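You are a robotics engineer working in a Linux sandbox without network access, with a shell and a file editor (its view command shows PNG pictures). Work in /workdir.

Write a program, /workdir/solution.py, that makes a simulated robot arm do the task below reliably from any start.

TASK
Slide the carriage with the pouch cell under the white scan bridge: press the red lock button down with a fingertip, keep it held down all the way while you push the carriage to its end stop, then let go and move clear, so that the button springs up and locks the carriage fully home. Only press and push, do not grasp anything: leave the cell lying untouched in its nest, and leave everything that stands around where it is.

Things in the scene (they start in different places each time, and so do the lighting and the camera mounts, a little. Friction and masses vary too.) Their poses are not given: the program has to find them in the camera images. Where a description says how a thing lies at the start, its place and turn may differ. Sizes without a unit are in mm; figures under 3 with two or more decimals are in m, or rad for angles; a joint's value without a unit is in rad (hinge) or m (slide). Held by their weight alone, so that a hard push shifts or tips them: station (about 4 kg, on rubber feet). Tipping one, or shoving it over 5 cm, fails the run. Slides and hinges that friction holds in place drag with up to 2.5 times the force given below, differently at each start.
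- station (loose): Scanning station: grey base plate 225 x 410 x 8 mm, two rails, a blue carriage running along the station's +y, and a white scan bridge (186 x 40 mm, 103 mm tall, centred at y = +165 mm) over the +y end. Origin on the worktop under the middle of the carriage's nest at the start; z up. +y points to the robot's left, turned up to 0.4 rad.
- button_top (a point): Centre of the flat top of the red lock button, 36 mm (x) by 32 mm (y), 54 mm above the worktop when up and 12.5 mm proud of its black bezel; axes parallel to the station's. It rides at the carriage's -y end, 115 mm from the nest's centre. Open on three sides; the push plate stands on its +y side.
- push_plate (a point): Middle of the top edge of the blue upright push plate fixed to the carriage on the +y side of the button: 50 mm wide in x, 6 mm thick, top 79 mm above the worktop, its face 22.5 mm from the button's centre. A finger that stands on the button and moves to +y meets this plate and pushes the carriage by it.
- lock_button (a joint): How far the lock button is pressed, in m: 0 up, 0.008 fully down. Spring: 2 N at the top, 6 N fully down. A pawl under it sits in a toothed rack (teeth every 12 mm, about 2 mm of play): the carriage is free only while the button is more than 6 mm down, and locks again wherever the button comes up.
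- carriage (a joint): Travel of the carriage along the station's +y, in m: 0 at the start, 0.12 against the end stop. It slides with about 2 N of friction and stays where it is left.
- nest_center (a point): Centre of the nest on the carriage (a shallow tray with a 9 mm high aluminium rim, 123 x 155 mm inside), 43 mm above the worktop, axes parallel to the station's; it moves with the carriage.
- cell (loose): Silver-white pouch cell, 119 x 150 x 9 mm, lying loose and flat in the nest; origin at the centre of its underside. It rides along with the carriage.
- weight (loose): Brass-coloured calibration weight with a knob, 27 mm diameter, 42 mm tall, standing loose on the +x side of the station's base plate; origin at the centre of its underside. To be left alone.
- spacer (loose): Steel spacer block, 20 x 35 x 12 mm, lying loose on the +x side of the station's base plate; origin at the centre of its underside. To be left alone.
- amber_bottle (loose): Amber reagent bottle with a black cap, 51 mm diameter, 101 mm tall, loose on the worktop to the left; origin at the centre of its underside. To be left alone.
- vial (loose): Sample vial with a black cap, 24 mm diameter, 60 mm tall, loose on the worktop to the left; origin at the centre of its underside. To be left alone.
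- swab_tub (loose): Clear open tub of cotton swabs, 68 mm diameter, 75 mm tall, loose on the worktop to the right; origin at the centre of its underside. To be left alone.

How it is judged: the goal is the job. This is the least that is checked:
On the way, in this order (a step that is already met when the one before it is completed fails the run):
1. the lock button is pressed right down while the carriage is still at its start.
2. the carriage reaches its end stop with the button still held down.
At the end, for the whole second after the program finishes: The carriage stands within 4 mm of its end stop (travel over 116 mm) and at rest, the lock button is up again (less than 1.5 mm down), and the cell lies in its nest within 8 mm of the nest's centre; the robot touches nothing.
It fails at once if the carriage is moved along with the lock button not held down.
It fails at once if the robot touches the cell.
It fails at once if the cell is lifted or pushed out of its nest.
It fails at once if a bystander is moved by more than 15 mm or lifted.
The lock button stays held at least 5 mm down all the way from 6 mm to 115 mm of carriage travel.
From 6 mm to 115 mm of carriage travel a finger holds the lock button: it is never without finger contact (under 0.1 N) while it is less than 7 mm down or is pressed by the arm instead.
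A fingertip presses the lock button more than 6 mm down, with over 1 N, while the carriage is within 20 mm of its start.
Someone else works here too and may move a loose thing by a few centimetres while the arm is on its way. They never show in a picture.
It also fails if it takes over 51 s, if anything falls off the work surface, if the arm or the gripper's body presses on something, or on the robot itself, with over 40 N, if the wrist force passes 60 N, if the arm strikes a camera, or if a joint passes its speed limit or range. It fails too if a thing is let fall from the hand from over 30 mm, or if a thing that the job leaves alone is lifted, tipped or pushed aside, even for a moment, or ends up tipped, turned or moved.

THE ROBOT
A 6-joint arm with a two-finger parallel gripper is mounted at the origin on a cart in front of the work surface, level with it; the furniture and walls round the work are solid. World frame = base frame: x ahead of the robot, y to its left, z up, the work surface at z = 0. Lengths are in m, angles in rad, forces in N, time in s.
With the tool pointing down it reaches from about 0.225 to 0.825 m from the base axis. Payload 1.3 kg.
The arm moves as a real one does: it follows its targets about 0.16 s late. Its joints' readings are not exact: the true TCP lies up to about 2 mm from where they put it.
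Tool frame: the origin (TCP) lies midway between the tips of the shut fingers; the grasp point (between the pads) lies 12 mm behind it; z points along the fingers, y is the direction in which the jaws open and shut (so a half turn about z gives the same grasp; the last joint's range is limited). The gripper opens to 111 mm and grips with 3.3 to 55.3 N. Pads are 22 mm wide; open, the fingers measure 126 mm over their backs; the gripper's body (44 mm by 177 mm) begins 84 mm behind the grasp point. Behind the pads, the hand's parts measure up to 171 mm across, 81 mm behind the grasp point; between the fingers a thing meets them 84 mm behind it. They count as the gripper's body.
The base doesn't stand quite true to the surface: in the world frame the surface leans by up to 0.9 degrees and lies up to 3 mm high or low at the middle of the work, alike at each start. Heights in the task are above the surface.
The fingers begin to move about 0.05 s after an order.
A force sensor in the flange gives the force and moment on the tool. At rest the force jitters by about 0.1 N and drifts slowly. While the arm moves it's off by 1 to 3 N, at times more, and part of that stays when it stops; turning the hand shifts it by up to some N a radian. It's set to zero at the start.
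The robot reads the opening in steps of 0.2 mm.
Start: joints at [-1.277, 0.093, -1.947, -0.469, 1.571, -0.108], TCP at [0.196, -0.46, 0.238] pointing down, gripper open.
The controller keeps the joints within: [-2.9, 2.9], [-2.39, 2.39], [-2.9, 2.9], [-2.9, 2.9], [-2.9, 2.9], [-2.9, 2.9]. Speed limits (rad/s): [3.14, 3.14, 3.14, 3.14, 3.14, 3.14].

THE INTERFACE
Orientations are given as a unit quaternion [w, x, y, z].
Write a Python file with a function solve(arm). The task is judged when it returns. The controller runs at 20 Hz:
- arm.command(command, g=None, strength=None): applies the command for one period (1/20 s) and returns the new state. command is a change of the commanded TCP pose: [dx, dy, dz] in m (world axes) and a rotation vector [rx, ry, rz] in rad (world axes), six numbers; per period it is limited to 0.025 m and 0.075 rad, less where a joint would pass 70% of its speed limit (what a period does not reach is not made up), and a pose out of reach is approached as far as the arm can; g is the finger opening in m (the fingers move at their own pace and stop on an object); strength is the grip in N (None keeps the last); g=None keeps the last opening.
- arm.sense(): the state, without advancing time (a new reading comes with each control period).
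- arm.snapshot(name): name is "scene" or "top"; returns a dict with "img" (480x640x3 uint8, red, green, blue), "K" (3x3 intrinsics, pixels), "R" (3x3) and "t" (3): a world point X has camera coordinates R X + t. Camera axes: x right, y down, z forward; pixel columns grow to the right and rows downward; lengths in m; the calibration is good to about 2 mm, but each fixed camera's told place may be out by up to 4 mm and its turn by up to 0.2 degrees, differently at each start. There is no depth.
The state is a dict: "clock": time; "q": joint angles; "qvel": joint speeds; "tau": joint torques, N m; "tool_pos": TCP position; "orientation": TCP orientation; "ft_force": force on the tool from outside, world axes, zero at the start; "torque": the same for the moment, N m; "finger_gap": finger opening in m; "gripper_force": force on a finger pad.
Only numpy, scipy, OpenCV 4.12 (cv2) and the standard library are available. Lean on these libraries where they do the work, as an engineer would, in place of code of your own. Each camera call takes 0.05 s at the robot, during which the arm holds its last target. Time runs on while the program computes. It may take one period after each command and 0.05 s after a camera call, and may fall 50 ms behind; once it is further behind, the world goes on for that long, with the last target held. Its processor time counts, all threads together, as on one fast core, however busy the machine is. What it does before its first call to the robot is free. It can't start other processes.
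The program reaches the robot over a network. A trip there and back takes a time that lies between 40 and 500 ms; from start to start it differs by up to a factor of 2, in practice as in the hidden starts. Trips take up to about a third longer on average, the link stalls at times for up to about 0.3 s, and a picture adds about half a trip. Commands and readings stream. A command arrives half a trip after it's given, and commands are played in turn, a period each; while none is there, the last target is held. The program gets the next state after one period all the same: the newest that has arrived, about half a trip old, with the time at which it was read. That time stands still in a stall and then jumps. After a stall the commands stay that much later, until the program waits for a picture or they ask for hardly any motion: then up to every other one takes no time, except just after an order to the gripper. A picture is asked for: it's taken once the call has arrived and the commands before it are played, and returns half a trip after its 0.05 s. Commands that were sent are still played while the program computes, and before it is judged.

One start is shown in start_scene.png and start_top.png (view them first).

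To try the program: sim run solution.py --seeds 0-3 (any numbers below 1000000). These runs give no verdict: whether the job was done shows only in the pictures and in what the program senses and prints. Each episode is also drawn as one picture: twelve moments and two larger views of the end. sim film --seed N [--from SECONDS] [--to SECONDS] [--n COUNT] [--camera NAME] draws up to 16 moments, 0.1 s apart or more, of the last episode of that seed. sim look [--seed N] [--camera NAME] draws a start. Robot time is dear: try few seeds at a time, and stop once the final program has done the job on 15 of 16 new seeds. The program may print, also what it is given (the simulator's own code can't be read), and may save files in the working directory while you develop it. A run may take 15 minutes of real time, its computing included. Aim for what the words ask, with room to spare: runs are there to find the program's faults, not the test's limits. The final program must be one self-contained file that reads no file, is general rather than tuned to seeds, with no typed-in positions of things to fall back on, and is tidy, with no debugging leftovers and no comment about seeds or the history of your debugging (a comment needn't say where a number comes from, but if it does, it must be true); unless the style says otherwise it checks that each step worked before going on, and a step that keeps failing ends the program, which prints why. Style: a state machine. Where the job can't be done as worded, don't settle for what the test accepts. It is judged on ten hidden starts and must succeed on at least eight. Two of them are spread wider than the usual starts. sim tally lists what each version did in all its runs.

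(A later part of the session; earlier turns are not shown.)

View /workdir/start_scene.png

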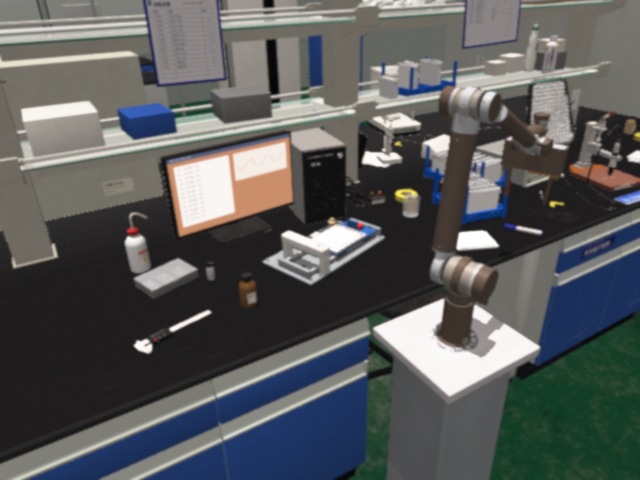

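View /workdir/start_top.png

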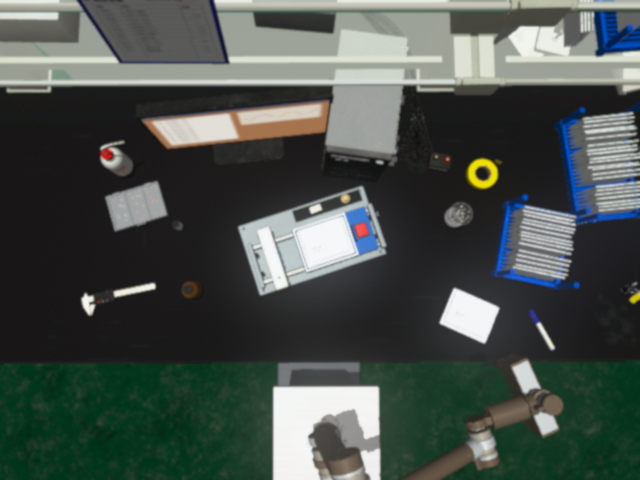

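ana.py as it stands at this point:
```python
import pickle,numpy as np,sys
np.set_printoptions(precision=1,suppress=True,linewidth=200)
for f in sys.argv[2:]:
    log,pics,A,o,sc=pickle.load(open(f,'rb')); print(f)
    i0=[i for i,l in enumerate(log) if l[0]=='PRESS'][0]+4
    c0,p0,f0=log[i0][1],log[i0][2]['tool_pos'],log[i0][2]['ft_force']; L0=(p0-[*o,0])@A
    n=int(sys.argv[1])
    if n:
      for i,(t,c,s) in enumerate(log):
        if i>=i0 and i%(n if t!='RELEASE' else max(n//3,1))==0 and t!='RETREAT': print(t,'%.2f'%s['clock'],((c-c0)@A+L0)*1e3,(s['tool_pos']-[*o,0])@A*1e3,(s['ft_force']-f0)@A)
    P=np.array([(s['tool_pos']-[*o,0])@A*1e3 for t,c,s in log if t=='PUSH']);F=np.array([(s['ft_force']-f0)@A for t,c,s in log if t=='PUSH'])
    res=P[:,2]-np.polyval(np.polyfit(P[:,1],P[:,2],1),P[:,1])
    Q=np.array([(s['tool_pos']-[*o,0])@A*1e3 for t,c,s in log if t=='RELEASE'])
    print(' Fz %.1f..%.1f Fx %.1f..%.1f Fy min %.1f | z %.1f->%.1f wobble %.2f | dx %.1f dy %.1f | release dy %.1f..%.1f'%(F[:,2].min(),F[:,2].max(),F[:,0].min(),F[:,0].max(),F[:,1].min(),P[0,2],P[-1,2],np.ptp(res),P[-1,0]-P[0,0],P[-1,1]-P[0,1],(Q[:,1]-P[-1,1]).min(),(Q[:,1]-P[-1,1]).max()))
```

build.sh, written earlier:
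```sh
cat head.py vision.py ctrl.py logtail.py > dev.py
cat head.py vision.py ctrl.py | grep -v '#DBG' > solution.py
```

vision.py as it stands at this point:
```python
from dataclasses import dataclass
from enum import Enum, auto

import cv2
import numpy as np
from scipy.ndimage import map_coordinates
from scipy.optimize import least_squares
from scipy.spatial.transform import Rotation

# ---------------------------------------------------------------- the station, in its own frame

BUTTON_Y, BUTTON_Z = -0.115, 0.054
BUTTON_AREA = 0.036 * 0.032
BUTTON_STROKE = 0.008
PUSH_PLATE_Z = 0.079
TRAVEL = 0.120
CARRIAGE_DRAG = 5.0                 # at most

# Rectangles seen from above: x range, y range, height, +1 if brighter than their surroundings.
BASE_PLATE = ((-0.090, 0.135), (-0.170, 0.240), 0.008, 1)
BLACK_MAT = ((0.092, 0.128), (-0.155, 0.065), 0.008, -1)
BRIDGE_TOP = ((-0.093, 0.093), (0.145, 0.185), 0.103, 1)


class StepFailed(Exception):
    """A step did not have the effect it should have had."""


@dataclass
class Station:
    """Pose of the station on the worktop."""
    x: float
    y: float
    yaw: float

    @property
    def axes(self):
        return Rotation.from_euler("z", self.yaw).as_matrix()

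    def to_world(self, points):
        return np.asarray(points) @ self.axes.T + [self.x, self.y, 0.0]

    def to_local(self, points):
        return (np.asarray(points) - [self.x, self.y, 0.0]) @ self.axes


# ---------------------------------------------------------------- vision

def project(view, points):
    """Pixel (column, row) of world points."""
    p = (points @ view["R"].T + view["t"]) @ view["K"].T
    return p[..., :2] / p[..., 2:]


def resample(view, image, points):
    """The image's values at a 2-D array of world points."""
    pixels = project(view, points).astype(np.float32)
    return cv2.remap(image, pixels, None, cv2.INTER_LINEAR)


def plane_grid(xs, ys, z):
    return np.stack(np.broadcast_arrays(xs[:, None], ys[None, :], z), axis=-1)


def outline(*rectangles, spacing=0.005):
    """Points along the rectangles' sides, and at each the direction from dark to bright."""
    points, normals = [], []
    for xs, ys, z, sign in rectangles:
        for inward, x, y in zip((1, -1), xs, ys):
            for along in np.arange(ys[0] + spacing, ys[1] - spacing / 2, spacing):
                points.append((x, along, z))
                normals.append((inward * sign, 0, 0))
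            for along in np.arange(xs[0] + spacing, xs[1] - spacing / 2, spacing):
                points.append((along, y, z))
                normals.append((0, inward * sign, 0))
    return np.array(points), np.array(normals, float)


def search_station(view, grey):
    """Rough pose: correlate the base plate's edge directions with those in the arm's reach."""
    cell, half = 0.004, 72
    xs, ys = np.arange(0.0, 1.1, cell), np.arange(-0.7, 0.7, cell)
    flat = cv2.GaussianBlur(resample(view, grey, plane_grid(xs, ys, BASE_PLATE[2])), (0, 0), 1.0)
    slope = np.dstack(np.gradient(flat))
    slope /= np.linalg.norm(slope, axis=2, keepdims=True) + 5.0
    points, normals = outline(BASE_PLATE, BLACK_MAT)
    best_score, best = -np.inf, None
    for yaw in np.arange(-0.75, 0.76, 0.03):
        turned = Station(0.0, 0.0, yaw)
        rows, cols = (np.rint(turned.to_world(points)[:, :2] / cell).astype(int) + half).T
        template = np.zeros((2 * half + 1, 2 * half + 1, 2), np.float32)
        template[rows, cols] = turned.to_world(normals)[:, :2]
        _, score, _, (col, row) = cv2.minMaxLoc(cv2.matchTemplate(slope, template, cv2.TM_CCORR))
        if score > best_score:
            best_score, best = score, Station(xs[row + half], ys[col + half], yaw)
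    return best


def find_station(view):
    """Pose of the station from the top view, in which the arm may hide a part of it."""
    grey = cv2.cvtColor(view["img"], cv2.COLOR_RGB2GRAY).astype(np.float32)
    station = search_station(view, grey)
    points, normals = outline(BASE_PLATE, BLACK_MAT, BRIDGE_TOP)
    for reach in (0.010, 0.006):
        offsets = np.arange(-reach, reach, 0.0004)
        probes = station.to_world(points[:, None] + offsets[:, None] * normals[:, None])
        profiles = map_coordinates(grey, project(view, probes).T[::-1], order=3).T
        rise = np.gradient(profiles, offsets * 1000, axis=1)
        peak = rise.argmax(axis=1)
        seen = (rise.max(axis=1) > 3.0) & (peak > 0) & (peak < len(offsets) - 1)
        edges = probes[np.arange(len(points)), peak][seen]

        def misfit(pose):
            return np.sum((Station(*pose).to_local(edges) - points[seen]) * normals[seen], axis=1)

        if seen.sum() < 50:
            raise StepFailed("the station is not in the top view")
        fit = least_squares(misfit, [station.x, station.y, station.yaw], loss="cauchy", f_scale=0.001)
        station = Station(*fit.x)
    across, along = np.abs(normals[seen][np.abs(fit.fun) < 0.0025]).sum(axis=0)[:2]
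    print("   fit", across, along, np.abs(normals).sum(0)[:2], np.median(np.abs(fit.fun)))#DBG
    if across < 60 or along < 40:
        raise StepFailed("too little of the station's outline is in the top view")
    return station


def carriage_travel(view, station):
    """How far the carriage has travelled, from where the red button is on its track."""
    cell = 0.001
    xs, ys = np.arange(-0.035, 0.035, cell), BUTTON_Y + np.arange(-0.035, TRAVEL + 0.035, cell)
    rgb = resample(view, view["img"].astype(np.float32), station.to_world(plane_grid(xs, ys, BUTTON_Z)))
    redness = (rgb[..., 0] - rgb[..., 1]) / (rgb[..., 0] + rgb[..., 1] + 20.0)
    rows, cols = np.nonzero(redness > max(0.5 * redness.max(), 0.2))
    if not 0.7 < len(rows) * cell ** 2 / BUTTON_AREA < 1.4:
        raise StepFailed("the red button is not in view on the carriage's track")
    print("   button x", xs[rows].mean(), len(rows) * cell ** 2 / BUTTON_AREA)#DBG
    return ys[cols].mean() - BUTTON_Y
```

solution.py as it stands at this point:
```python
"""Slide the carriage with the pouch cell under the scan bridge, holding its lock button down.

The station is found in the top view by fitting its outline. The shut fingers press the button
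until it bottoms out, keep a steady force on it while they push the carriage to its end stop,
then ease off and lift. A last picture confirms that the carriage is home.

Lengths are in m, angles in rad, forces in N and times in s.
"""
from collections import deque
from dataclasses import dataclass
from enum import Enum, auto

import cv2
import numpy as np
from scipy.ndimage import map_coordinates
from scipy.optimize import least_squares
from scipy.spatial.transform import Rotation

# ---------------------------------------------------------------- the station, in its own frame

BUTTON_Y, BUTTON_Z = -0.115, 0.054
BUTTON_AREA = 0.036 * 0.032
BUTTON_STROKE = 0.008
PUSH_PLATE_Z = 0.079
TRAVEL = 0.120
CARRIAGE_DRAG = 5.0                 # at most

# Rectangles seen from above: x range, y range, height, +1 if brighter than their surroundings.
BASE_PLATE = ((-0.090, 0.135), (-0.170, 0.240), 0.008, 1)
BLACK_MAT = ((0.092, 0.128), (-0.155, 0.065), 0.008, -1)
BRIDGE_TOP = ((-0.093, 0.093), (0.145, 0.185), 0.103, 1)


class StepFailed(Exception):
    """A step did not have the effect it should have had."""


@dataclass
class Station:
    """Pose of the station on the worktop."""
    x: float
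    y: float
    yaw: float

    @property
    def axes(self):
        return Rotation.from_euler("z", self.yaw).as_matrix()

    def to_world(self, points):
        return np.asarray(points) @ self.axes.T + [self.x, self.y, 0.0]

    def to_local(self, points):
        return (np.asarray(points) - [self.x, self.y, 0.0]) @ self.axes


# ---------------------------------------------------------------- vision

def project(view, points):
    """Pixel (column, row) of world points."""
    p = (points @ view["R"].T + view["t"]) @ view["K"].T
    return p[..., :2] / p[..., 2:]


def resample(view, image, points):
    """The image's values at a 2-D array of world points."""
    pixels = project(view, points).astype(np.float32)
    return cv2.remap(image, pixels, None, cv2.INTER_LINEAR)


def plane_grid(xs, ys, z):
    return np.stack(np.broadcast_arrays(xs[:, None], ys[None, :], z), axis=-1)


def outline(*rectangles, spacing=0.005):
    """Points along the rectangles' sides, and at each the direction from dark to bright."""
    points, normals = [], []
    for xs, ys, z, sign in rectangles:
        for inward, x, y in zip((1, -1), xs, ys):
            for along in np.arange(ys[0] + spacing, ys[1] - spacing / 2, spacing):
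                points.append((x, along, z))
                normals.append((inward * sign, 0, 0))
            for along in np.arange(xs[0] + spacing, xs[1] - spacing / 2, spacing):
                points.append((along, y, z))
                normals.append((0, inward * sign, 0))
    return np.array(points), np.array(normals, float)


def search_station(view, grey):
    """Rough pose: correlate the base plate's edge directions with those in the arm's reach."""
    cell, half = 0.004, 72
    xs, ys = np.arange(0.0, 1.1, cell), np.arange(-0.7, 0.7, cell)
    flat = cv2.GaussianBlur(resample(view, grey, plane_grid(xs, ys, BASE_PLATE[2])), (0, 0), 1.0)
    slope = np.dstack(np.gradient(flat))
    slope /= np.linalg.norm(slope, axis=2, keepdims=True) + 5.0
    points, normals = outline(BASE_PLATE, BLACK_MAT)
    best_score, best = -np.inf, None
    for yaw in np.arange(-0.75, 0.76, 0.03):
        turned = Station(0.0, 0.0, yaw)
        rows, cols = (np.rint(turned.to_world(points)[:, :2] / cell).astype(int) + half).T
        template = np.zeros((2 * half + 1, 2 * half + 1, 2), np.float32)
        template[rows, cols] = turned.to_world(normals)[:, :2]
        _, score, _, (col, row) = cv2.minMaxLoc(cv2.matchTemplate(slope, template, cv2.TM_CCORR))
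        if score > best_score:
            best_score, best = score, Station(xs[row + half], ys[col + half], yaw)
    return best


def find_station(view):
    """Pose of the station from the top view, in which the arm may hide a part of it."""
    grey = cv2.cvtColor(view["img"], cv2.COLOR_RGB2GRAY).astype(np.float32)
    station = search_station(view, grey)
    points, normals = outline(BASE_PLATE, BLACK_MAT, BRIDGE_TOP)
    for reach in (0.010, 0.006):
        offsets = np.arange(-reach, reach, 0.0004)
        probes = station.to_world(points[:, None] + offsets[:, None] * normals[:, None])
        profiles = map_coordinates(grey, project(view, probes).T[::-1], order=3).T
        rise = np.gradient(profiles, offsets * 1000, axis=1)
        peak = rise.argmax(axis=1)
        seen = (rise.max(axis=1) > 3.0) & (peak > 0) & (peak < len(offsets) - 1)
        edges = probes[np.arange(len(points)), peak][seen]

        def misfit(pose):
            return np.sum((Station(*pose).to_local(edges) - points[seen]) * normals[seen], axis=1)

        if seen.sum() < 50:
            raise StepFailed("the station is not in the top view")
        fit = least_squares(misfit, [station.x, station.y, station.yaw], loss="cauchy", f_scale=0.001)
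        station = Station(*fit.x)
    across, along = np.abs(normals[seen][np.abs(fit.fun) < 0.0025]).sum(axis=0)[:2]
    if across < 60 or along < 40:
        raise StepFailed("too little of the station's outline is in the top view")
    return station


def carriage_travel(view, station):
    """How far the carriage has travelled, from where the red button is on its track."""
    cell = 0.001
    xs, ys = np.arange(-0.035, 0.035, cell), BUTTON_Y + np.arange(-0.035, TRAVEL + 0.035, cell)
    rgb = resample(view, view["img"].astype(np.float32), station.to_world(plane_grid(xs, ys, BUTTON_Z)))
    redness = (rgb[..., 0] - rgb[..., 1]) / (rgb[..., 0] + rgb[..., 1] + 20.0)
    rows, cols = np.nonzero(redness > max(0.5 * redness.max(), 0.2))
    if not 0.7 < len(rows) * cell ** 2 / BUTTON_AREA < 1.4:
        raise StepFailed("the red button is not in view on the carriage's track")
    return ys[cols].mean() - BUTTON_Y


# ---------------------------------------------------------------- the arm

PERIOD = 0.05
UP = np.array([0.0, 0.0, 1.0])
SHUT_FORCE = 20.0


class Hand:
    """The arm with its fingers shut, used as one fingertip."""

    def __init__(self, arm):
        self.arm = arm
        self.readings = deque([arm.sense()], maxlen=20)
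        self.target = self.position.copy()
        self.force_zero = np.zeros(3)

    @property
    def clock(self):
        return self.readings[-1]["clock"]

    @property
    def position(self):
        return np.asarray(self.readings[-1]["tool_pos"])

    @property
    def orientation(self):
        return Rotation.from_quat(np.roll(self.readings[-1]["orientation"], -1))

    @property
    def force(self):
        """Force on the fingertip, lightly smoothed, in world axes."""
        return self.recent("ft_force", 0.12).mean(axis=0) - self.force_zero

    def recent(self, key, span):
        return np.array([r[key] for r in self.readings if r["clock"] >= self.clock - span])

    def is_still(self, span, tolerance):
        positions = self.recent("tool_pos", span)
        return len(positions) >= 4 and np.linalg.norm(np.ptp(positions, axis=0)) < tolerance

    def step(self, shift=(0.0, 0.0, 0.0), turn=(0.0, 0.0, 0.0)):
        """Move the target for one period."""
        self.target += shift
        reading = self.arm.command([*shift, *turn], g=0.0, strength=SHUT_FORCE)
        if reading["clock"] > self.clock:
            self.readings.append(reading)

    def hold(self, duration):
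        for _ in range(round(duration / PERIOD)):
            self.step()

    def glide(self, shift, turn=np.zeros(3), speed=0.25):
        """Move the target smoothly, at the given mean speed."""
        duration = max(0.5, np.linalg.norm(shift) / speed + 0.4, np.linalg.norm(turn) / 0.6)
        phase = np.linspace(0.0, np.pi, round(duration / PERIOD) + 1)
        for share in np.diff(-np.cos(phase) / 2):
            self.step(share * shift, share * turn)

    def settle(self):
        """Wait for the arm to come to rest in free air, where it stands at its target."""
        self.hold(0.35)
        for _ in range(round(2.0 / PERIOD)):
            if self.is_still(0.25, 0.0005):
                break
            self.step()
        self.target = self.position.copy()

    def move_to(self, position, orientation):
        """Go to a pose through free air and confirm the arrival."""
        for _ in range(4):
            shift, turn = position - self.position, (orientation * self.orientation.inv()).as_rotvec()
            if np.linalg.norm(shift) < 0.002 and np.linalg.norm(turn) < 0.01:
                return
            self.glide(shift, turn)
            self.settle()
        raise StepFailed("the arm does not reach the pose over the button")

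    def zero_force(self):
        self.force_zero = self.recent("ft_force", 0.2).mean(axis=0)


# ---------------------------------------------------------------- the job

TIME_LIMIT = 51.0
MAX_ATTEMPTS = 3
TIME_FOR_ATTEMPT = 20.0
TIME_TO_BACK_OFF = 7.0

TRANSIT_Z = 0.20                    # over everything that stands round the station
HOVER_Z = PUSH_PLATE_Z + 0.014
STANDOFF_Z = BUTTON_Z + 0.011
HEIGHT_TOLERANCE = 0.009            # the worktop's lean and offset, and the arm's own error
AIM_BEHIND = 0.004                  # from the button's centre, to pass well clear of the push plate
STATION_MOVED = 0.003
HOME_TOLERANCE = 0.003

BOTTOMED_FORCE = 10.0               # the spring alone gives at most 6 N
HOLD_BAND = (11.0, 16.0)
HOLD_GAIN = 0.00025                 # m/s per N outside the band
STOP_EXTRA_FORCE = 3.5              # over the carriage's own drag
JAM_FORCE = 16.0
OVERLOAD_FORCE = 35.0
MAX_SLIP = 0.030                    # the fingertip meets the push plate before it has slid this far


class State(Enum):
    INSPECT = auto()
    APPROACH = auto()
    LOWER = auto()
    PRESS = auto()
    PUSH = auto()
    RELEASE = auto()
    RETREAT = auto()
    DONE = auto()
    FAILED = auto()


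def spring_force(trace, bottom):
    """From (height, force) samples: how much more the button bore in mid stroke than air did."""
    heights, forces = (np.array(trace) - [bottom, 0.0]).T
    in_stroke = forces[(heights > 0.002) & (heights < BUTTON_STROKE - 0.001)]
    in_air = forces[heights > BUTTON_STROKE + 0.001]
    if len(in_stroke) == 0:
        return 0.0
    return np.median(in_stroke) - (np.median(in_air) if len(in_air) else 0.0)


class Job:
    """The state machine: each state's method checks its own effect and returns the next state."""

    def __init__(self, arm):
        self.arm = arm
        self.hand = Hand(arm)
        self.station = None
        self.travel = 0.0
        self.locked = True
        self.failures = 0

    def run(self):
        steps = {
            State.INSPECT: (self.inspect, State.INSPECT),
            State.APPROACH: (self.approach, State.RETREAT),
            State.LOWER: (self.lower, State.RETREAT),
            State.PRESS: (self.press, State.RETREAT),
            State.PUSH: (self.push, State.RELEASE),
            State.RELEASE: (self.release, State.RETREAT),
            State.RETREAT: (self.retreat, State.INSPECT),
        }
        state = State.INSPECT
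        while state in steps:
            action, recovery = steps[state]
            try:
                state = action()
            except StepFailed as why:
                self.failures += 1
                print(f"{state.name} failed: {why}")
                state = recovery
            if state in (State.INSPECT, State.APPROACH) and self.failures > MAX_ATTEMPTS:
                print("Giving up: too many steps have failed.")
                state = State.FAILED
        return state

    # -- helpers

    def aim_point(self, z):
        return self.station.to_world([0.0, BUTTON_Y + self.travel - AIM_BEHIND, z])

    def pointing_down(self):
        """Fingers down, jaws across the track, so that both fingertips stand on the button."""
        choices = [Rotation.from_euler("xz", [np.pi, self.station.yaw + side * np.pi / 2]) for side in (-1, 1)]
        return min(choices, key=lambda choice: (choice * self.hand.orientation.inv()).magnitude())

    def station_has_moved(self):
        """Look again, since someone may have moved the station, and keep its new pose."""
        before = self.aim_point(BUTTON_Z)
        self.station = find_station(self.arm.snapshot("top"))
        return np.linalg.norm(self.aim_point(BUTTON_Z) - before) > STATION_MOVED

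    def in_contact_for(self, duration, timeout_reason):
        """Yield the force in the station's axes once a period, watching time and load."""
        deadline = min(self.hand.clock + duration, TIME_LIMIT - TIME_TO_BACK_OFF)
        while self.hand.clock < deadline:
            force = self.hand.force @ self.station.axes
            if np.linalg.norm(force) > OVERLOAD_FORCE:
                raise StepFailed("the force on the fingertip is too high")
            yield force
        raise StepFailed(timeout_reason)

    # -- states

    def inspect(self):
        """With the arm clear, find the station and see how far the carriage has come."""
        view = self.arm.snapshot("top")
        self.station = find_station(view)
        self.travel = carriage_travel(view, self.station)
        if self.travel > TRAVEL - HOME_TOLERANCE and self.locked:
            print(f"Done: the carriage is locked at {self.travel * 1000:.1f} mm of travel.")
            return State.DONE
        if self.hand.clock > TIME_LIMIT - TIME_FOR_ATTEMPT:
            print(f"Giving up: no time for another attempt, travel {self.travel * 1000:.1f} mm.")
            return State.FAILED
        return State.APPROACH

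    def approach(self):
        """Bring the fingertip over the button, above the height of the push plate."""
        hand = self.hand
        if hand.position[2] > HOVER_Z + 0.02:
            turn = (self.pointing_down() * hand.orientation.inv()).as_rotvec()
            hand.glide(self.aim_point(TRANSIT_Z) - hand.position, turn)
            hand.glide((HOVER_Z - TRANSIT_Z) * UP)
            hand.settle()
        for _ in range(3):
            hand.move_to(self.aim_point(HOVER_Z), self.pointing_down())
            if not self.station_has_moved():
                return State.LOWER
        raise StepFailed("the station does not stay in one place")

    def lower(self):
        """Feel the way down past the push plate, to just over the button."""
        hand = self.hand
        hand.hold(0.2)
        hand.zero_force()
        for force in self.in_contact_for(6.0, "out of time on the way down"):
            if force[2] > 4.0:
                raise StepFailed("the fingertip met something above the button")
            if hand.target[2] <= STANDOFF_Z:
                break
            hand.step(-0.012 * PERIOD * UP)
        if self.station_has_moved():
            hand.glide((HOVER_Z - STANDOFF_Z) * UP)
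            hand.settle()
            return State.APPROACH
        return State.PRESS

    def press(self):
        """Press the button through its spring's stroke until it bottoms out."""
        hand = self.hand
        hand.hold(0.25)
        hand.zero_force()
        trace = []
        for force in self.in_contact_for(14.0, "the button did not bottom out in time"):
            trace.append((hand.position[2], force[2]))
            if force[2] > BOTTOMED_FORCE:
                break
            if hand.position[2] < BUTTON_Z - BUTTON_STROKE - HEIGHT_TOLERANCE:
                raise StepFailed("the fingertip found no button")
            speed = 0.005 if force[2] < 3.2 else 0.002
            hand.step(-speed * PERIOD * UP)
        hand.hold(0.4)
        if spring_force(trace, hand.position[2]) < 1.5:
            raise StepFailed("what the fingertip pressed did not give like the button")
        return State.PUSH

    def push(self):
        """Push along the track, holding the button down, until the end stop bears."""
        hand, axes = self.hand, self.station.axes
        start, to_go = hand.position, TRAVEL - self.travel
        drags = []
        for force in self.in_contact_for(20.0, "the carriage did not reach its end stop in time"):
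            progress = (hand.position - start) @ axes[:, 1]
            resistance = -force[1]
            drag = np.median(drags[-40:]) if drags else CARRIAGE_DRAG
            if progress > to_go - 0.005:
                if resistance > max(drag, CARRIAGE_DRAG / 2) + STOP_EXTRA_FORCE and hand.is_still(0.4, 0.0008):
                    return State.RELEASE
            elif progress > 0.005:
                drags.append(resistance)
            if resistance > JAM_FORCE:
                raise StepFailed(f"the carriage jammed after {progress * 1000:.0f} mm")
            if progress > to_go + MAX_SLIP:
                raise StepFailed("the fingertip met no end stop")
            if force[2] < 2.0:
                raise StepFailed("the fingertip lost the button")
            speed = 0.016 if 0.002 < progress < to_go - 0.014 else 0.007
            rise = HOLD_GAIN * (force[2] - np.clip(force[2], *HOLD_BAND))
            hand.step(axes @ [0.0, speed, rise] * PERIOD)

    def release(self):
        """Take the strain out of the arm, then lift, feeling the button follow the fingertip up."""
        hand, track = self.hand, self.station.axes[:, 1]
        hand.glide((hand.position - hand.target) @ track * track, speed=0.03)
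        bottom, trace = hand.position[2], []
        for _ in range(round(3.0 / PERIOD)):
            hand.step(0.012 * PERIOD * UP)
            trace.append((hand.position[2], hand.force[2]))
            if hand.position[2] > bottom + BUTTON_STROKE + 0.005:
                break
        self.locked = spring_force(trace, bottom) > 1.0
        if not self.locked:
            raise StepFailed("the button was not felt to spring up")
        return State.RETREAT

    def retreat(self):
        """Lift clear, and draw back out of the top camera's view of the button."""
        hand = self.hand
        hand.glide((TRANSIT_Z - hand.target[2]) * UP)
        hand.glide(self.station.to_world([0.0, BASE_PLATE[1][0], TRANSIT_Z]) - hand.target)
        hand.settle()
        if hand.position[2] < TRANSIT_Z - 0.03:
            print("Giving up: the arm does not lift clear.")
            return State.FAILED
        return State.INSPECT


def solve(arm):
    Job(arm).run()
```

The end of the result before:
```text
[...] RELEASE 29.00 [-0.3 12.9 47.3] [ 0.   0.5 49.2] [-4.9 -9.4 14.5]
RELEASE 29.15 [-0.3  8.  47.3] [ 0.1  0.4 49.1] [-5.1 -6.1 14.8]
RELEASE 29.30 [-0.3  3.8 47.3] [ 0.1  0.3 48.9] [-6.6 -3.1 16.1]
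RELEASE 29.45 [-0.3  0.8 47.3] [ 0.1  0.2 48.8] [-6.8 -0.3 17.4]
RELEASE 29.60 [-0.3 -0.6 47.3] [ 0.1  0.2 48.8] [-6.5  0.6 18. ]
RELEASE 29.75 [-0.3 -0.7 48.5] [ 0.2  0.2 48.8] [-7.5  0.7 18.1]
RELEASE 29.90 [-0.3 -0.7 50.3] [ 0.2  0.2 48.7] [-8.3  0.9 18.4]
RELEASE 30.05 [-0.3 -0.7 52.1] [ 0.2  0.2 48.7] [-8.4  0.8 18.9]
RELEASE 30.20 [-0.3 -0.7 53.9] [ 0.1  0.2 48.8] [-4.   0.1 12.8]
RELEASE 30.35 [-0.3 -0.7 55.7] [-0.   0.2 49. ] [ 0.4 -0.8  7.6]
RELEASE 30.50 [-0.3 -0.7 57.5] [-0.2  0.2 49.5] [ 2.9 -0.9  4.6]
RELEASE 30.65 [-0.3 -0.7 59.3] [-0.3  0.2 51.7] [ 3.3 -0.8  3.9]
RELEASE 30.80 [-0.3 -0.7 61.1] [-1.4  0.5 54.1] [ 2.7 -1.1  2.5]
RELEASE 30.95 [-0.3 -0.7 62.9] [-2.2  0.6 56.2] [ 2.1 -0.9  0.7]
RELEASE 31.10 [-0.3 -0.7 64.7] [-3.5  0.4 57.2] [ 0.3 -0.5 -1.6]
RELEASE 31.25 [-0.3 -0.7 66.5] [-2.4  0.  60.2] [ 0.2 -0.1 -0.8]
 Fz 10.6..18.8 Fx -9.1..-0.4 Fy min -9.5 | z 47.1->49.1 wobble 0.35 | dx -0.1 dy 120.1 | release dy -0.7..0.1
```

```bash
cd /workdir; python3 - <<'E'
s=open('vision.py').read()
s=s.replace('''    points, normals = outline(BASE_PLATE, BLACK_MAT, BRIDGE_TOP)
''','''    points, normals = outline(BASE_PLATE, BLACK_MAT, BRIDGE_TOP)
    # Between the rails only the plate's +y edge is clean: the rail block or the nest blurs the others.
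    clean = (np.abs(points[:, 0]) > RAIL_BLOCK_HALF_WIDTH) | (points[:, 1] > BRIDGE_TOP[1][1] + 0.01)
    points, normals = points[clean], normals[clean]
''')
s=s.replace('''        def misfit(pose):
            return np.sum((Station(*pose).to_local(edges) - points[seen]) * normals[seen], axis=1)
''','''        def misfit(guess):
            *pose, bloom = guess        # bright things look a little larger than they are
            return np.sum((Station(*pose).to_local(edges) - points[seen]) * normals[seen], axis=1) + bloom
''').replace("station.yaw], loss","station.yaw, 0.0], loss").replace("Station(*fit.x)","Station(*fit.x[:3])")
s=s.replace("0.103, 1)\n","0.103, 1)\nRAIL_BLOCK_HALF_WIDTH = 0.076\n").replace("along < 40","along < 25").replace("np.median(np.abs(fit.fun)))","np.median(np.abs(fit.fun)).round(5), fit.x[3].round(5))")
open('vision.py','w').write(s)
E
cat > tv2.py <<'E'
import pickle,glob,sys
from vision import *
for f in sys.argv[1:]:
    pics=pickle.load(open(f,'rb'))[1]; print(f)
    for i,v in enumerate(pics):
        v=v.get('top',v)
        s=find_station(v); print('%.1f %.1f %.4f'%(s.x*1e3,s.y*1e3,s.yaw), '%.1f'%(1e3*carriage_travel(v,s)) if i in(0,len(pics)-1) else '')
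E
python3 tv2.py data/exp.pkl data/r*.pkl
```

```text
data/exp.pkl
   fit 245.0 75.0 [262.  81.] 0.00024 0.00098
   button x 1.075268817207116e-05 1.1302083333333333
599.2 -64.7 -0.3915 -0.6
   fit 215.0 56.0 [262.  81.] 0.00029 0.00104
599.2 -64.8 -0.3914 
   fit 223.0 59.0 [262.  81.] 0.00052 0.00104
599.1 -64.8 -0.3920 
   fit 211.0 67.0 [262.  81.] 0.00024 0.00098
599.2 -64.7 -0.3912 
   fit 204.0 75.0 [262.  81.] 0.00027 0.00095
599.2 -64.7 -0.3911 
   fit 246.0 75.0 [262.  81.] 0.00022 0.00099
   button x -0.00028433556050479853 1.1692708333333333
599.2 -64.8 -0.3915 119.4
data/r005.pkl
   fit 261.0 76.0 [262.  81.] 0.00044 0.00116
   button x 0.0002232346241458139 1.1432291666666667
553.2 19.8 -0.3289 -2.0
   fit 233.0 72.0 [262.  81.] 0.00036 0.00119
553.3 19.8 -0.3282 
   fit 240.0 71.0 [262.  81.] 0.00043 0.00116
553.3 19.8 -0.3280 
   fit 261.0 77.0 [262.  81.] 0.00047 0.0011
   button x 8.601346297684115e-05 1.1605902777777777
553.2 19.9 -0.3286 117.9
data/r006.pkl
   fit 256.0 76.0 [262.  81.] 0.00044 0.0011
   button x -0.0009595419847327971 1.1371527777777777
558.1 123.3 0.3576 -1.0
   fit 227.0 70.0 [262.  81.] 0.00039 0.00117
558.0 123.3 0.3577 
   fit 235.0 70.0 [262.  81.] 0.00043 0.00115
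558.1 123.3 0.3578 
   fit 245.0 72.0 [262.  81.] 0.00053 0.00105
   button x -0.000737717309145853 1.1484375
557.9 123.5 0.3575 118.3
```

```bash
cd /workdir; python3 - <<'E'
s=open('vision.py').read()
s=s.replace('''def carriage_travel(view, station):
    """How far the carriage has travelled, from where the red button is on its track."""''','''def find_button(view, station):
    """Where the red button is along the station's y axis."""''').replace("ys[cols].mean() - BUTTON_Y","ys[cols].mean()")
open('vision.py','w').write(s)
s=open('ctrl.py').read()
def rep(a,b):
    global s
    assert a in s,a
    s=s.replace(a,b)
rep('''        self.travel = carriage_travel(view, self.station)
''','''        button = find_button(view, self.station)
        if self.button_at_start is None:
            self.button_at_start = button
        self.travel = button - self.button_at_start
''')
rep('''        self.travel = 0.0
''','''        self.button_at_start = None
        self.travel = 0.0
        self.aim_behind = AIM_BEHIND
''')
rep("self.travel - AIM_BEHIND","self.travel - self.aim_behind")
rep('''            if force[2] > 4.0:
''','''            if force[2] > 4.0:
                self.aim_behind += AIM_BEHIND
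''')
rep("MAX_ATTEMPTS = 3","MAX_FAILURES = 3"); rep("self.failures > MAX_ATTEMPTS","self.failures >= MAX_FAILURES")
rep("TIME_FOR_ATTEMPT = 20.0","TIME_FOR_ATTEMPT = 24.0"); rep("TIME_TO_BACK_OFF = 7.0","TIME_TO_BACK_OFF = 7.5")
rep("HOLD_BAND = (11.0, 16.0)","HOLD_BAND = (10.5, 14.0)"); rep("STOP_EXTRA_FORCE = 3.5","STOP_EXTRA_FORCE = 3.0")
rep("speed = 0.005 if force[2] < 3.2 else 0.002","speed = np.interp(force[2], (2.5, 5.5), (0.005, 0.002))")
rep("speed = 0.016 if 0.002 < progress < to_go - 0.014 else 0.007","speed = np.interp(to_go - progress, (0.008, 0.020), (0.007, 0.018))")
rep('''        hand.glide((hand.position - hand.target) @ track * track, speed=0.03)
''','''        strain = (hand.target - hand.position) @ track
        hand.glide(-max(strain - RELEASE_LEAN, 0.0) * track, speed=0.04)
''')
rep("0.012 * PERIOD * UP)\n            trace","0.014 * PERIOD * UP)\n            trace")
rep("MAX_SLIP = 0.030 ","RELEASE_LEAN = 0.004                # left on the stop while lifting, so the carriage is not drawn back\nMAX_SLIP = 0.035 ")
rep("Take the strain out of the arm, then lift, feeling the button follow the fingertip up.","Take most of the strain out of the arm, then lift, feeling the button follow up.")
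open('ctrl.py','w').write(s)
E
sh build.sh; mkdir old; mv data/r*.pkl old; sim run dev.py --seeds 3-6 | grep -v -e ' fit ' -e 'button x'; python3 ana.py 0 data/r*.pkl
```

```text
seed 3: ran (31.1 s, 0.92 s of it while the program computed)
  peaks (forces smoothed over 0.04 s; joint_speed as a share of its limit): {'wrist_N': 19.84, 'joint_speed': 0.31}
  printed:
       0.00 INSPECT
       Station(x=np.float64(0.5266532611714715), y=np.float64(0.021973472847203714), yaw=np.float64(0.06653508975258969)) 0.0
       0.00 APPROACH
       5.42 LOWER
       8.43 PRESS
       press 0.04545397041086555 3.4962878737165095
       14.49 PUSH
       stop 0.12004572489500812 6.021924918559229 [-7.13401294 -9.02417584 13.78422186]
       23.79 RELEASE
       release 3.7580772068769743
       25.94 RETREAT
       29.14 INSPECT
       Station(x=np.float64(0.5266392858160155), y=np.float64(0.021953464546958176), yaw=np.float64(0.06643130164834157)) 0.1195955271533551
    Done: the carriage is locked at 119.6 mm of travel.
seed 4: ran (31.69 s, 0.92 s of it while the program computed)
  peaks (forces smoothed over 0.04 s; joint_speed as a share of its limit): {'wrist_N': 23.7, 'joint_speed': 0.39}
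  printed:
       0.00 INSPECT
       Station(x=np.float64(0.5624031467562486), y=np.float64(-0.09435731457619492), yaw=np.float64(-0.34149250509987406)) 0.0
       0.00 APPROACH
       5.69 LOWER
       8.77 PRESS
       press 0.0436844282382257 3.6416915689769347
       15.34 PUSH
       stop 0.11996580255154456 3.9431741936455618 [-11.53244631  -7.02458827  16.47339087]
       24.24 RELEASE
       release 5.082503457682471
       26.49 RETREAT
       29.54 INSPECT
       Station(x=np.float64(0.562423258835467), y=np.float64(-0.09438105414281611), yaw=np.float64(-0.34139437346789836)) 0.11933057518727347
    Done: the carriage is locked at 119.3 mm of travel.
seed 5: ran (31.11 s, 0.88 s of it while the program computed)
  peaks (forces smoothed over 0.04 s; joint_speed as a share of its limit): {'wrist_N': 24.41, 'joint_speed': 0.36}
  printed:
       0.00 INSPECT
       Station(x=np.float64(0.559734017957062), y=np.float64(0.010618038127936278), yaw=np.float64(-0.17562128974408045)) 0.0
       0.00 APPROACH
       5.57 LOWER
       8.53 PRESS
       press 0.04528007570355989 3.1411709529935687
       14.57 PUSH
       stop 0.11997862634321414 4.5792784164084726 [-11.54461914  -7.87290442  16.66070608]
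       23.67 RELEASE
       release 3.902527102322052
       25.87 RETREAT
       29.12 INSPECT
       Station(x=np.float64(0.559770873708498), y=np.float64(0.010618272734074095), yaw=np.float64(-0.17543663429189083)) 0.11928567846223595
    Done: the carriage is locked at 119.3 mm of travel.
seed 6: ran (30.91 s, 0.89 s of it while the program computed)
  peaks (forces smoothed over 0.04 s; joint_speed as a share of its limit): {'wrist_N': 25.36, 'joint_speed': 0.34}
  printed:
       0.00 INSPECT
       Station(x=np.float64(0.5157418734205564), y=np.float64(0.032897589302281795), yaw=np.float64(-0.09926832185444336)) 0.0
       0.00 APPROACH
       5.55 LOWER
       8.55 PRESS
       press 0.04559006948305225 3.775374667377055
       14.53 PUSH
       stop 0.11998485514217637 5.066069194164459 [-7.23212805 -8.20144798 13.11422788]
       23.43 RELEASE
       release 4.274358865256897
       25.68 RETREAT
       28.82 INSPECT
       Station(x=np.float64(0.5157231283354871), y=np.float64(0.032912773679988336), yaw=np.float64(-0.09932244347749966)) 0.11977854609908534
    Done: the carriage is locked at 119.8 mm of travel.
seed 3 drawn, picture: /workdir/pics/film_11_3.png
seed 4 drawn, picture: /workdir/pics/film_11_4.png
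seed 5 drawn, picture: /workdir/pics/film_11_5.png
seed 6 drawn, picture: /workdir/pics/film_11_6.png
4 run
data/r005.pkl
 Fz 8.0..17.5 Fx -10.0..-0.3 Fy min -9.1 | z 45.4->47.6 wobble 0.39 | dx 0.2 dy 120.0 | release dy -0.2..6.7
data/r006.pkl
 Fz 9.8..17.2 Fx -11.8..-6.3 Fy min -8.1 | z 45.3->47.3 wobble 0.31 | dx -0.2 dy 120.0 | release dy -0.4..3.6
data/r007.pkl
 Fz 5.0..21.4 Fx -13.7..-0.6 Fy min -8.4 | z 45.6->47.7 wobble 0.67 | dx 0.3 dy 120.0 | release dy -0.3..5.5
data/r008.pkl
 Fz 10.3..16.9 Fx -11.6..-6.9 Fy min -7.2 | z 43.7->45.6 wobble 0.29 | dx -0.4 dy 120.0 | release dy -0.3..7.2
```

```bash
cd /workdir; python3 ana.py 3 data/r007.pkl | grep -v PRESS; python3 ana.py 4 data/r005.pkl | grep PUSH
```

```text
data/r007.pkl
PUSH 14.57 [  -0.1 -118.2   44.2] [   0.1 -119.    45.6] [-8.4  0.6 12.8]
PUSH 14.72 [  -0.1 -115.5   44.2] [   0.1 -119.    45.6] [-8.3  0.9 13. ]
PUSH 14.88 [  -0.1 -112.8   44.2] [   0.1 -119.    45.6] [-7.5  0.5 12.3]
PUSH 15.03 [  -0.1 -110.1   44.2] [   0.1 -119.    45.7] [-6.6 -0.1 11.2]
PUSH 15.18 [  -0.1 -107.4   44.2] [   0.1 -119.    45.8] [-6.2 -0.6 10.6]
PUSH 15.32 [  -0.1 -104.7   44.2] [   0.  -119.    45.8] [-5.9 -1.  10.7]
PUSH 15.47 [  -0.1 -102.    44.2] [  -0.  -118.9   45.8] [-5.5 -2.6 10.1]
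PUSH 15.62 [ -0.1 -99.3  44.1] [  -0.  -118.9   45.9] [-4.9 -4.5  9.4]
PUSH 15.78 [ -0.1 -96.6  44.1] [  -0.  -117.3   45.9] [-5.1 -4.7  9.8]
PUSH 15.93 [ -0.1 -93.9  44.1] [   0.  -114.9   45.9] [-6.2 -5.2 10.2]
PUSH 16.07 [ -0.1 -91.2  44.1] [   0.  -112.2   46. ] [-7.5 -5.1 12.1]
PUSH 16.23 [ -0.1 -88.5  44.1] [   0.1 -109.6   46. ] [-8.4 -5.6 13.3]
PUSH 16.38 [ -0.1 -85.8  44.1] [   0.1 -107.    46. ] [-8.8 -5.3 14.1]
PUSH 16.52 [ -0.1 -83.1  44.1] [   0.1 -104.3   46. ] [-8.9 -5.3 15.3]
PUSH 16.68 [ -0.1 -80.4  44.1] [   0.1 -101.6   46. ] [-9.6 -5.  15.9]
PUSH 16.82 [ -0.1 -77.7  44.2] [  0.2 -99.   46. ] [-10.6  -5.3  16.9]
PUSH 16.98 [ -0.1 -75.   44.3] [  0.2 -96.3  46. ] [-11.5  -5.6  17.6]
PUSH 17.05 [ -0.1 -72.3  44.4] [  0.2 -94.9  46.1] [-11.5  -5.7  17.8]
PUSH 17.27 [ -0.1 -69.6  44.6] [  0.2 -91.   46.1] [-12.6  -4.6  19. ]
PUSH 17.42 [ -0.1 -66.9  44.7] [  0.2 -90.   46.1] [-12.6  -5.1  18.7]
PUSH 17.57 [ -0.1 -64.2  44.9] [  0.3 -87.5  46.1] [-12.6  -5.3  19.1]
PUSH 17.73 [ -0.1 -61.5  45.1] [  0.3 -84.8  46.1] [-13.   -5.1  19.8]
PUSH 17.88 [ -0.1 -58.8  45.3] [  0.3 -82.   46.2] [-12.8  -5.1  20.4]
PUSH 18.02 [ -0.1 -56.1  45.6] [  0.3 -79.2  46.2] [-13.7  -5.3  20.3]
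PUSH 18.18 [ -0.1 -53.4  45.8] [  0.3 -76.4  46.3] [-13.5  -5.7  21. ]
PUSH 18.32 [ -0.1 -50.7  46.1] [  0.3 -73.6  46.3] [-13.3  -5.3  21.2]
PUSH 18.48 [ -0.1 -48.   46.3] [  0.3 -70.8  46.3] [-12.3  -5.2  21.4]
PUSH 18.62 [ -0.1 -45.3  46.6] [  0.3 -68.   46.4] [-11.2  -5.2  21.1]
PUSH 18.77 [ -0.1 -42.6  46.9] [  0.3 -65.2  46.4] [-10.1  -5.2  21.2]
PUSH 18.93 [ -0.1 -39.9  47.2] [  0.3 -62.5  46.5] [-9.7 -5.3 20.8]
PUSH 19.07 [ -0.1 -37.2  47.4] [  0.2 -59.7  46.5] [-8.8 -5.1 19.4]
PUSH 19.23 [ -0.1 -34.5  47.6] [  0.2 -56.9  46.6] [-8.2 -5.  18. ]
PUSH 19.38 [ -0.1 -31.8  47.8] [  0.2 -54.2  46.7] [-7.3 -5.2 17.8]
PUSH 19.52 [ -0.1 -29.1  47.9] [  0.2 -51.4  46.7] [-7.5 -5.3 17.4]
PUSH 19.68 [ -0.1 -26.4  48.1] [  0.2 -48.7  46.8] [-6.7 -5.1 17.1]
PUSH 19.82 [ -0.1 -23.7  48.2] [  0.3 -46.   46.8] [-6.4 -5.4 16.4]
PUSH 19.98 [ -0.1 -21.   48.3] [  0.3 -43.2  46.9] [-6.6 -5.  15.8]
PUSH 20.12 [ -0.1 -18.3  48.3] [  0.3 -40.5  47. ] [-6.  -4.9 15. ]
PUSH 20.27 [ -0.1 -15.6  48.4] [  0.3 -37.8  47. ] [-6.1 -5.1 14.2]
PUSH 20.43 [ -0.1 -12.9  48.4] [  0.2 -35.1  47.1] [-5.3 -4.9 13.8]
PUSH 20.57 [ -0.1 -10.2  48.4] [  0.3 -32.4  47.2] [-4.3 -5.7 13.1]
PUSH 20.73 [-0.1 -7.5 48.4] [  0.2 -29.7  47.2] [-4.2 -5.2 11.3]
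PUSH 20.88 [-0.1 -4.8 48.4] [  0.2 -27.   47.3] [-3.6 -5.5 10.3]
PUSH 21.02 [-0.1 -2.1 48.4] [  0.2 -24.3  47.4] [-3.2 -5.4  8.6]
PUSH 21.18 [-0.1  0.6 48.3] [  0.2 -21.7  47.5] [-2.2 -5.4  7. ]
PUSH 21.32 [-0.1  3.3 48.2] [  0.2 -19.   47.6] [-1.2 -5.1  6.2]
PUSH 21.48 [-0.1  5.9 48. ] [  0.2 -16.4  47.7] [-0.9 -4.9  5.2]
PUSH 21.62 [-0.1  8.1 47.8] [  0.2 -13.7  47.9] [-0.9 -5.1  5. ]
PUSH 21.77 [-0.1 10.  47.6] [  0.2 -11.   47.8] [-0.9 -5.1  5.3]
PUSH 21.93 [-0.1 11.4 47.4] [ 0.3 -8.5 47.7] [-2.3 -4.4  6.5]
PUSH 22.07 [-0.1 12.6 47.3] [ 0.3 -6.3 47.7] [-3.3 -4.8  7.4]
PUSH 22.23 [-0.1 13.6 47.2] [ 0.3 -4.4 47.7] [-3.8 -4.9  8.8]
PUSH 22.38 [-0.1 14.7 47.1] [ 0.4 -2.9 47.7] [-4.4 -5.2  9.6]
PUSH 22.52 [-0.1 15.7 47.1] [ 0.4 -1.7 47.7] [-5.2 -4.9 10.1]
PUSH 22.68 [-0.1 16.8 47.1] [ 0.4 -0.6 47.7] [-5.3 -4.5 10.1]
PUSH 22.82 [-0.1 17.8 47. ] [ 0.4  0.5 47.7] [-5.6 -4.7 10.7]
PUSH 22.98 [-0.1 18.9 47. ] [ 0.4  0.9 47.7] [-6.  -5.5 11.5]
PUSH 23.12 [-0.1 19.9 47. ] [ 0.4  0.9 47.7] [-6.5 -6.6 11.8]
PUSH 23.27 [-0.1 21.  47. ] [ 0.4  0.9 47.7] [-7.  -7.4 12.8]
PUSH 23.43 [-0.1 22.  47. ] [ 0.4  1.  47.7] [-7.6 -8.4 13.1]
RELEASE 23.48 [-0.1 21.9 47. ] [ 0.4  1.  47.7] [-7.5 -8.7 13.8]
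RELEASE 23.52 [-0.1 21.4 47. ] [ 0.4  1.  47.7] [-7.9 -8.8 13.5]
RELEASE 23.57 [-0.1 20.7 47. ] [ 0.4  1.  47.7] [-7.9 -9.1 13.9]
RELEASE 23.62 [-0.1 19.7 47. ] [ 0.4  1.  47.7] [-8.1 -9.6 14.1]
RELEASE 23.68 [-0.1 18.4 47. ] [ 0.4  1.  47.7] [-8.3 -9.9 14.4]
RELEASE 23.73 [-0.1 17.  47. ] [ 0.5  1.  47.7] [ -8.3 -10.   14.3]
RELEASE 23.77 [-0.1 15.5 47. ] [ 0.5  1.  47.7] [-8.4 -9.9 14.3]
RELEASE 23.82 [-0.1 13.8 47. ] [ 0.5  1.  47.7] [-8.4 -9.9 14.6]
RELEASE 23.88 [-0.1 12.1 47. ] [ 0.5  1.  47.7] [-8.4 -9.7 14.3]
RELEASE 23.93 [-0.1 10.5 47. ] [ 0.5  1.  47.7] [-8.2 -9.7 14.3]
RELEASE 23.98 [-0.1  8.9 47. ] [ 0.5  1.  47.7] [-8.  -9.7 14. ]
RELEASE 24.02 [-0.1  7.5 47. ] [ 0.5  1.  47.7] [-7.9 -9.  14.2]
RELEASE 24.07 [-0.1  6.3 47. ] [ 0.5  0.9 47.7] [-8.5 -8.1 14.7]
RELEASE 24.12 [-0.1  5.3 47. ] [ 0.5  0.9 47.6] [-8.9 -7.3 15.2]
RELEASE 24.18 [-0.1  4.5 47. ] [ 0.5  0.9 47.6] [-9.8 -6.1 15.7]
RELEASE 24.23 [-0.1  4.1 47. ] [ 0.6  0.8 47.6] [-10.8  -5.3  16.1]
RELEASE 24.27 [-0.1  3.9 47. ] [ 0.6  0.8 47.5] [-11.2  -4.3  16.4]
RELEASE 24.32 [-0.1  3.9 47.7] [ 0.6  0.8 47.5] [-11.4  -3.4  17. ]
RELEASE 24.38 [-0.1  3.9 48.4] [ 0.6  0.8 47.4] [-11.1  -2.5  17.3]
RELEASE 24.43 [-0.1  3.9 49.1] [ 0.6  0.8 47.4] [-10.9  -2.5  17.1]
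RELEASE 24.48 [-0.1  3.9 49.8] [ 0.6  0.8 47.4] [-10.5  -3.1  16.7]
RELEASE 24.52 [-0.1  3.9 50.5] [ 0.6  0.8 47.5] [-9.9 -3.1 16.6]
RELEASE 24.57 [-0.1  3.9 51.2] [ 0.6  0.8 47.4] [-10.2  -2.7  17. ]
RELEASE 24.62 [-0.1  3.9 51.9] [ 0.6  0.8 47.4] [-10.2  -2.4  16.7]
RELEASE 24.68 [-0.1  3.9 52.6] [ 0.6  0.8 47.5] [-8.3 -2.7 13.7]
RELEASE 24.73 [-0.1  3.9 53.3] [ 0.5  0.8 47.6] [-6.4 -2.4 11.5]
RELEASE 24.77 [-0.1  3.9 54. ] [ 0.5  0.8 47.7] [-3.6 -1.8  8.5]
RELEASE 24.82 [-0.1  3.9 54.7] [ 0.4  0.8 47.7] [-1.2 -1.5  6. ]
RELEASE 24.88 [-0.1  3.9 55.4] [ 0.3  0.8 47.9] [ 0.5 -1.3  4.9]
RELEASE 24.93 [-0.1  3.9 56.1] [ 0.3  0.7 48.5] [ 1.4 -1.   4.9]
RELEASE 24.98 [-0.1  3.9 56.8] [ 0.2  0.7 49.1] [ 2.9 -1.   4.2]
RELEASE 25.02 [-0.1  3.9 57.5] [ 0.1  0.7 50. ] [ 3.2 -0.7  3.5]
RELEASE 25.07 [-0.1  3.9 58.2] [ 0.1  0.7 51.1] [3.4 0.3 3.5]
RELEASE 25.12 [-0.1  3.9 58.9] [-0.   0.7 52.1] [3.6 0.3 3.3]
RELEASE 25.18 [-0.1  3.9 59.6] [-0.3  0.7 53. ] [3.2 0.6 2.6]
RELEASE 25.23 [-0.1  3.9 60.3] [-0.8  0.6 53.7] [2.5 0.1 2.4]
RELEASE 25.27 [-0.1  3.9 61. ] [-1.2  0.7 54.4] [ 2.  -0.1  2. ]
RELEASE 25.32 [-0.1  3.9 61.7] [-1.5  0.7 55.2] [ 1.7 -0.4  1.9]
RELEASE 25.38 [-0.1  3.9 62.4] [-1.8  0.8 55.8] [ 1.  -0.2  0.9]
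RELEASE 25.43 [-0.1  3.9 63.1] [-2.7  1.1 55.9] [ 0.7  0.2 -0.3]
RELEASE 25.48 [-0.1  3.9 63.8] [-3.4  1.9 56.2] [-0.  -0.2 -0.4]
RELEASE 25.52 [-0.1  3.9 64.5] [-3.3  2.7 57.1] [ 0.5 -0.5 -1.5]
RELEASE 25.57 [-0.1  3.9 65.2] [-2.8  3.7 58.5] [ 0.3 -0.3 -1. ]
RELEASE 25.62 [-0.1  3.9 65.9] [-2.4  5.  59.8] [-0.3 -0.2 -1.1]
RELEASE 25.68 [-0.1  3.9 66.6] [-2.2  6.4 61. ] [ 0.1 -0.4 -0.8]
 Fz 5.0..21.4 Fx -13.7..-0.6 Fy min -8.4 | z 45.6->47.7 wobble 0.67 | dx 0.3 dy 120.0 | release dy -0.3..5.5
PUSH 14.69 [  -0.1 -115.4   44. ] [   0.1 -119.    45.5] [-7.8  2.5 12.2]
PUSH 14.89 [  -0.1 -111.8   44. ] [   0.  -119.    45.5] [-6.   1.7 11.1]
PUSH 15.09 [  -0.1 -108.2   44. ] [  -0.  -119.    45.6] [-4.4 -0.1  9.9]
PUSH 15.29 [  -0.1 -104.6   44. ] [  -0.1 -118.9   45.6] [-3.2 -0.6 10.2]
PUSH 15.49 [  -0.1 -101.    44. ] [  -0.1 -118.9   45.8] [-1.7 -3.7  8.5]
PUSH 15.69 [ -0.1 -97.4  43.9] [  -0.2 -118.6   45.8] [-0.3 -5.8  8.1]
PUSH 15.89 [ -0.1 -93.8  43.8] [  -0.1 -116.1   45.8] [-2.3 -6.2 11.2]
PUSH 16.09 [ -0.1 -90.2  43.8] [  -0.1 -113.5   45.8] [-5.  -6.1 13.7]
PUSH 16.29 [ -0.1 -86.6  43.8] [  -0.  -110.4   45.8] [-5.6 -6.1 16. ]
PUSH 16.49 [ -0.1 -83.   43.9] [  -0.  -106.9   45.8] [-6.  -6.2 15.6]
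PUSH 16.69 [ -0.1 -79.4  44. ] [  -0.  -103.2   45.9] [-6.5 -6.3 15.8]
PUSH 16.89 [ -0.1 -75.8  44.1] [  0.  -99.6  45.9] [-6.9 -5.6 15.6]
PUSH 17.09 [ -0.1 -72.2  44.2] [  0. -96.  46.] [-6.2 -5.4 16.8]
PUSH 17.29 [ -0.1 -68.6  44.3] [  0.  -92.4  46. ] [-6.2 -6.  16.3]
PUSH 17.49 [ -0.1 -65.   44.4] [  0.1 -88.7  46.1] [-6.9 -5.6 16.2]
PUSH 17.69 [ -0.1 -61.4  44.5] [  0.1 -85.1  46.1] [-6.7 -6.1 17.1]
PUSH 17.89 [ -0.1 -57.8  44.7] [  0.1 -81.4  46.2] [-7.2 -5.7 16.8]
PUSH 18.09 [ -0.1 -54.2  44.8] [  0.1 -77.8  46.2] [-7.5 -5.8 17.1]
PUSH 18.29 [ -0.1 -50.6  45. ] [  0.1 -74.1  46.3] [-6.7 -5.9 17.2]
PUSH 18.49 [ -0.1 -47.   45.1] [  0.1 -70.4  46.4] [-7.  -6.5 17.1]
PUSH 18.69 [ -0.1 -43.4  45.3] [  0.1 -66.7  46.4] [-7.8 -5.5 16.4]
PUSH 18.89 [ -0.1 -39.8  45.4] [  0.1 -63.1  46.5] [-7.4 -5.8 16.8]
PUSH 19.09 [ -0.1 -36.2  45.6] [  0.1 -59.4  46.5] [-7.9 -6.1 16.6]
PUSH 19.29 [ -0.1 -32.6  45.7] [  0.2 -55.7  46.6] [-8.  -6.4 17.1]
PUSH 19.49 [ -0.1 -29.   45.9] [  0.2 -52.   46.6] [-8.  -6.4 17. ]
PUSH 19.69 [ -0.1 -25.4  46. ] [  0.2 -48.4  46.7] [-7.7 -5.9 17.3]
PUSH 19.89 [ -0.1 -21.8  46.2] [  0.2 -44.7  46.8] [-7.9 -5.9 17.3]
PUSH 20.09 [ -0.1 -18.2  46.3] [  0.2 -41.   46.8] [-8.5 -5.7 16.8]
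PUSH 20.29 [ -0.1 -14.6  46.5] [  0.2 -37.3  46.9] [-9.  -5.9 16.4]
PUSH 20.49 [ -0.1 -11.   46.6] [  0.2 -33.6  46.9] [-8.8 -6.  16.9]
PUSH 20.69 [-0.1 -7.4 46.7] [  0.3 -30.   47. ] [-9.2 -6.3 16.8]
PUSH 20.89 [-0.1 -3.8 46.9] [  0.3 -26.3  47. ] [-8.8 -6.1 17.2]
PUSH 21.09 [-0.1 -0.2 47. ] [  0.3 -22.6  47.1] [-9.5 -6.4 16.7]
PUSH 21.29 [-0.1  3.4 47.2] [  0.3 -18.9  47.1] [-9.7 -6.2 17.4]
PUSH 21.49 [-0.1  6.7 47.3] [  0.3 -15.2  47.2] [-9.2 -5.7 17.2]
PUSH 21.69 [-0.1  9.4 47.5] [  0.3 -11.7  47.3] [-9.6 -5.8 17.2]
PUSH 21.89 [-0.1 11.4 47.7] [ 0.3 -8.8 47.3] [-9.4 -5.9 16.8]
PUSH 22.09 [-0.1 13.  47.8] [ 0.4 -6.5 47.3] [-9.8 -5.9 16.1]
PUSH 22.29 [-0.1 14.4 47.9] [ 0.4 -4.7 47.4] [-9.9 -5.8 16.6]
PUSH 22.49 [-0.1 15.8 48. ] [ 0.4 -3.2 47.4] [-9.8 -5.7 16.2]
PUSH 22.69 [-0.1 17.2 48.1] [ 0.4 -1.8 47.4] [-9.4 -6.  16.2]
PUSH 22.89 [-0.1 18.6 48.2] [ 0.4 -0.3 47.5] [-9.1 -5.5 15.6]
PUSH 23.09 [-0.1 20.  48.3] [ 0.4  0.9 47.5] [-8.2 -6.2 15.2]
PUSH 23.29 [-0.1 21.4 48.4] [ 0.3  1.  47.5] [-7.8 -7.  14.8]
PUSH 23.49 [-0.1 22.8 48.4] [ 0.3  1.  47.6] [-7.3 -8.  14.4]
PUSH 23.69 [-0.1 24.2 48.4] [ 0.3  1.  47.6] [-7.1 -8.9 13.9]
```

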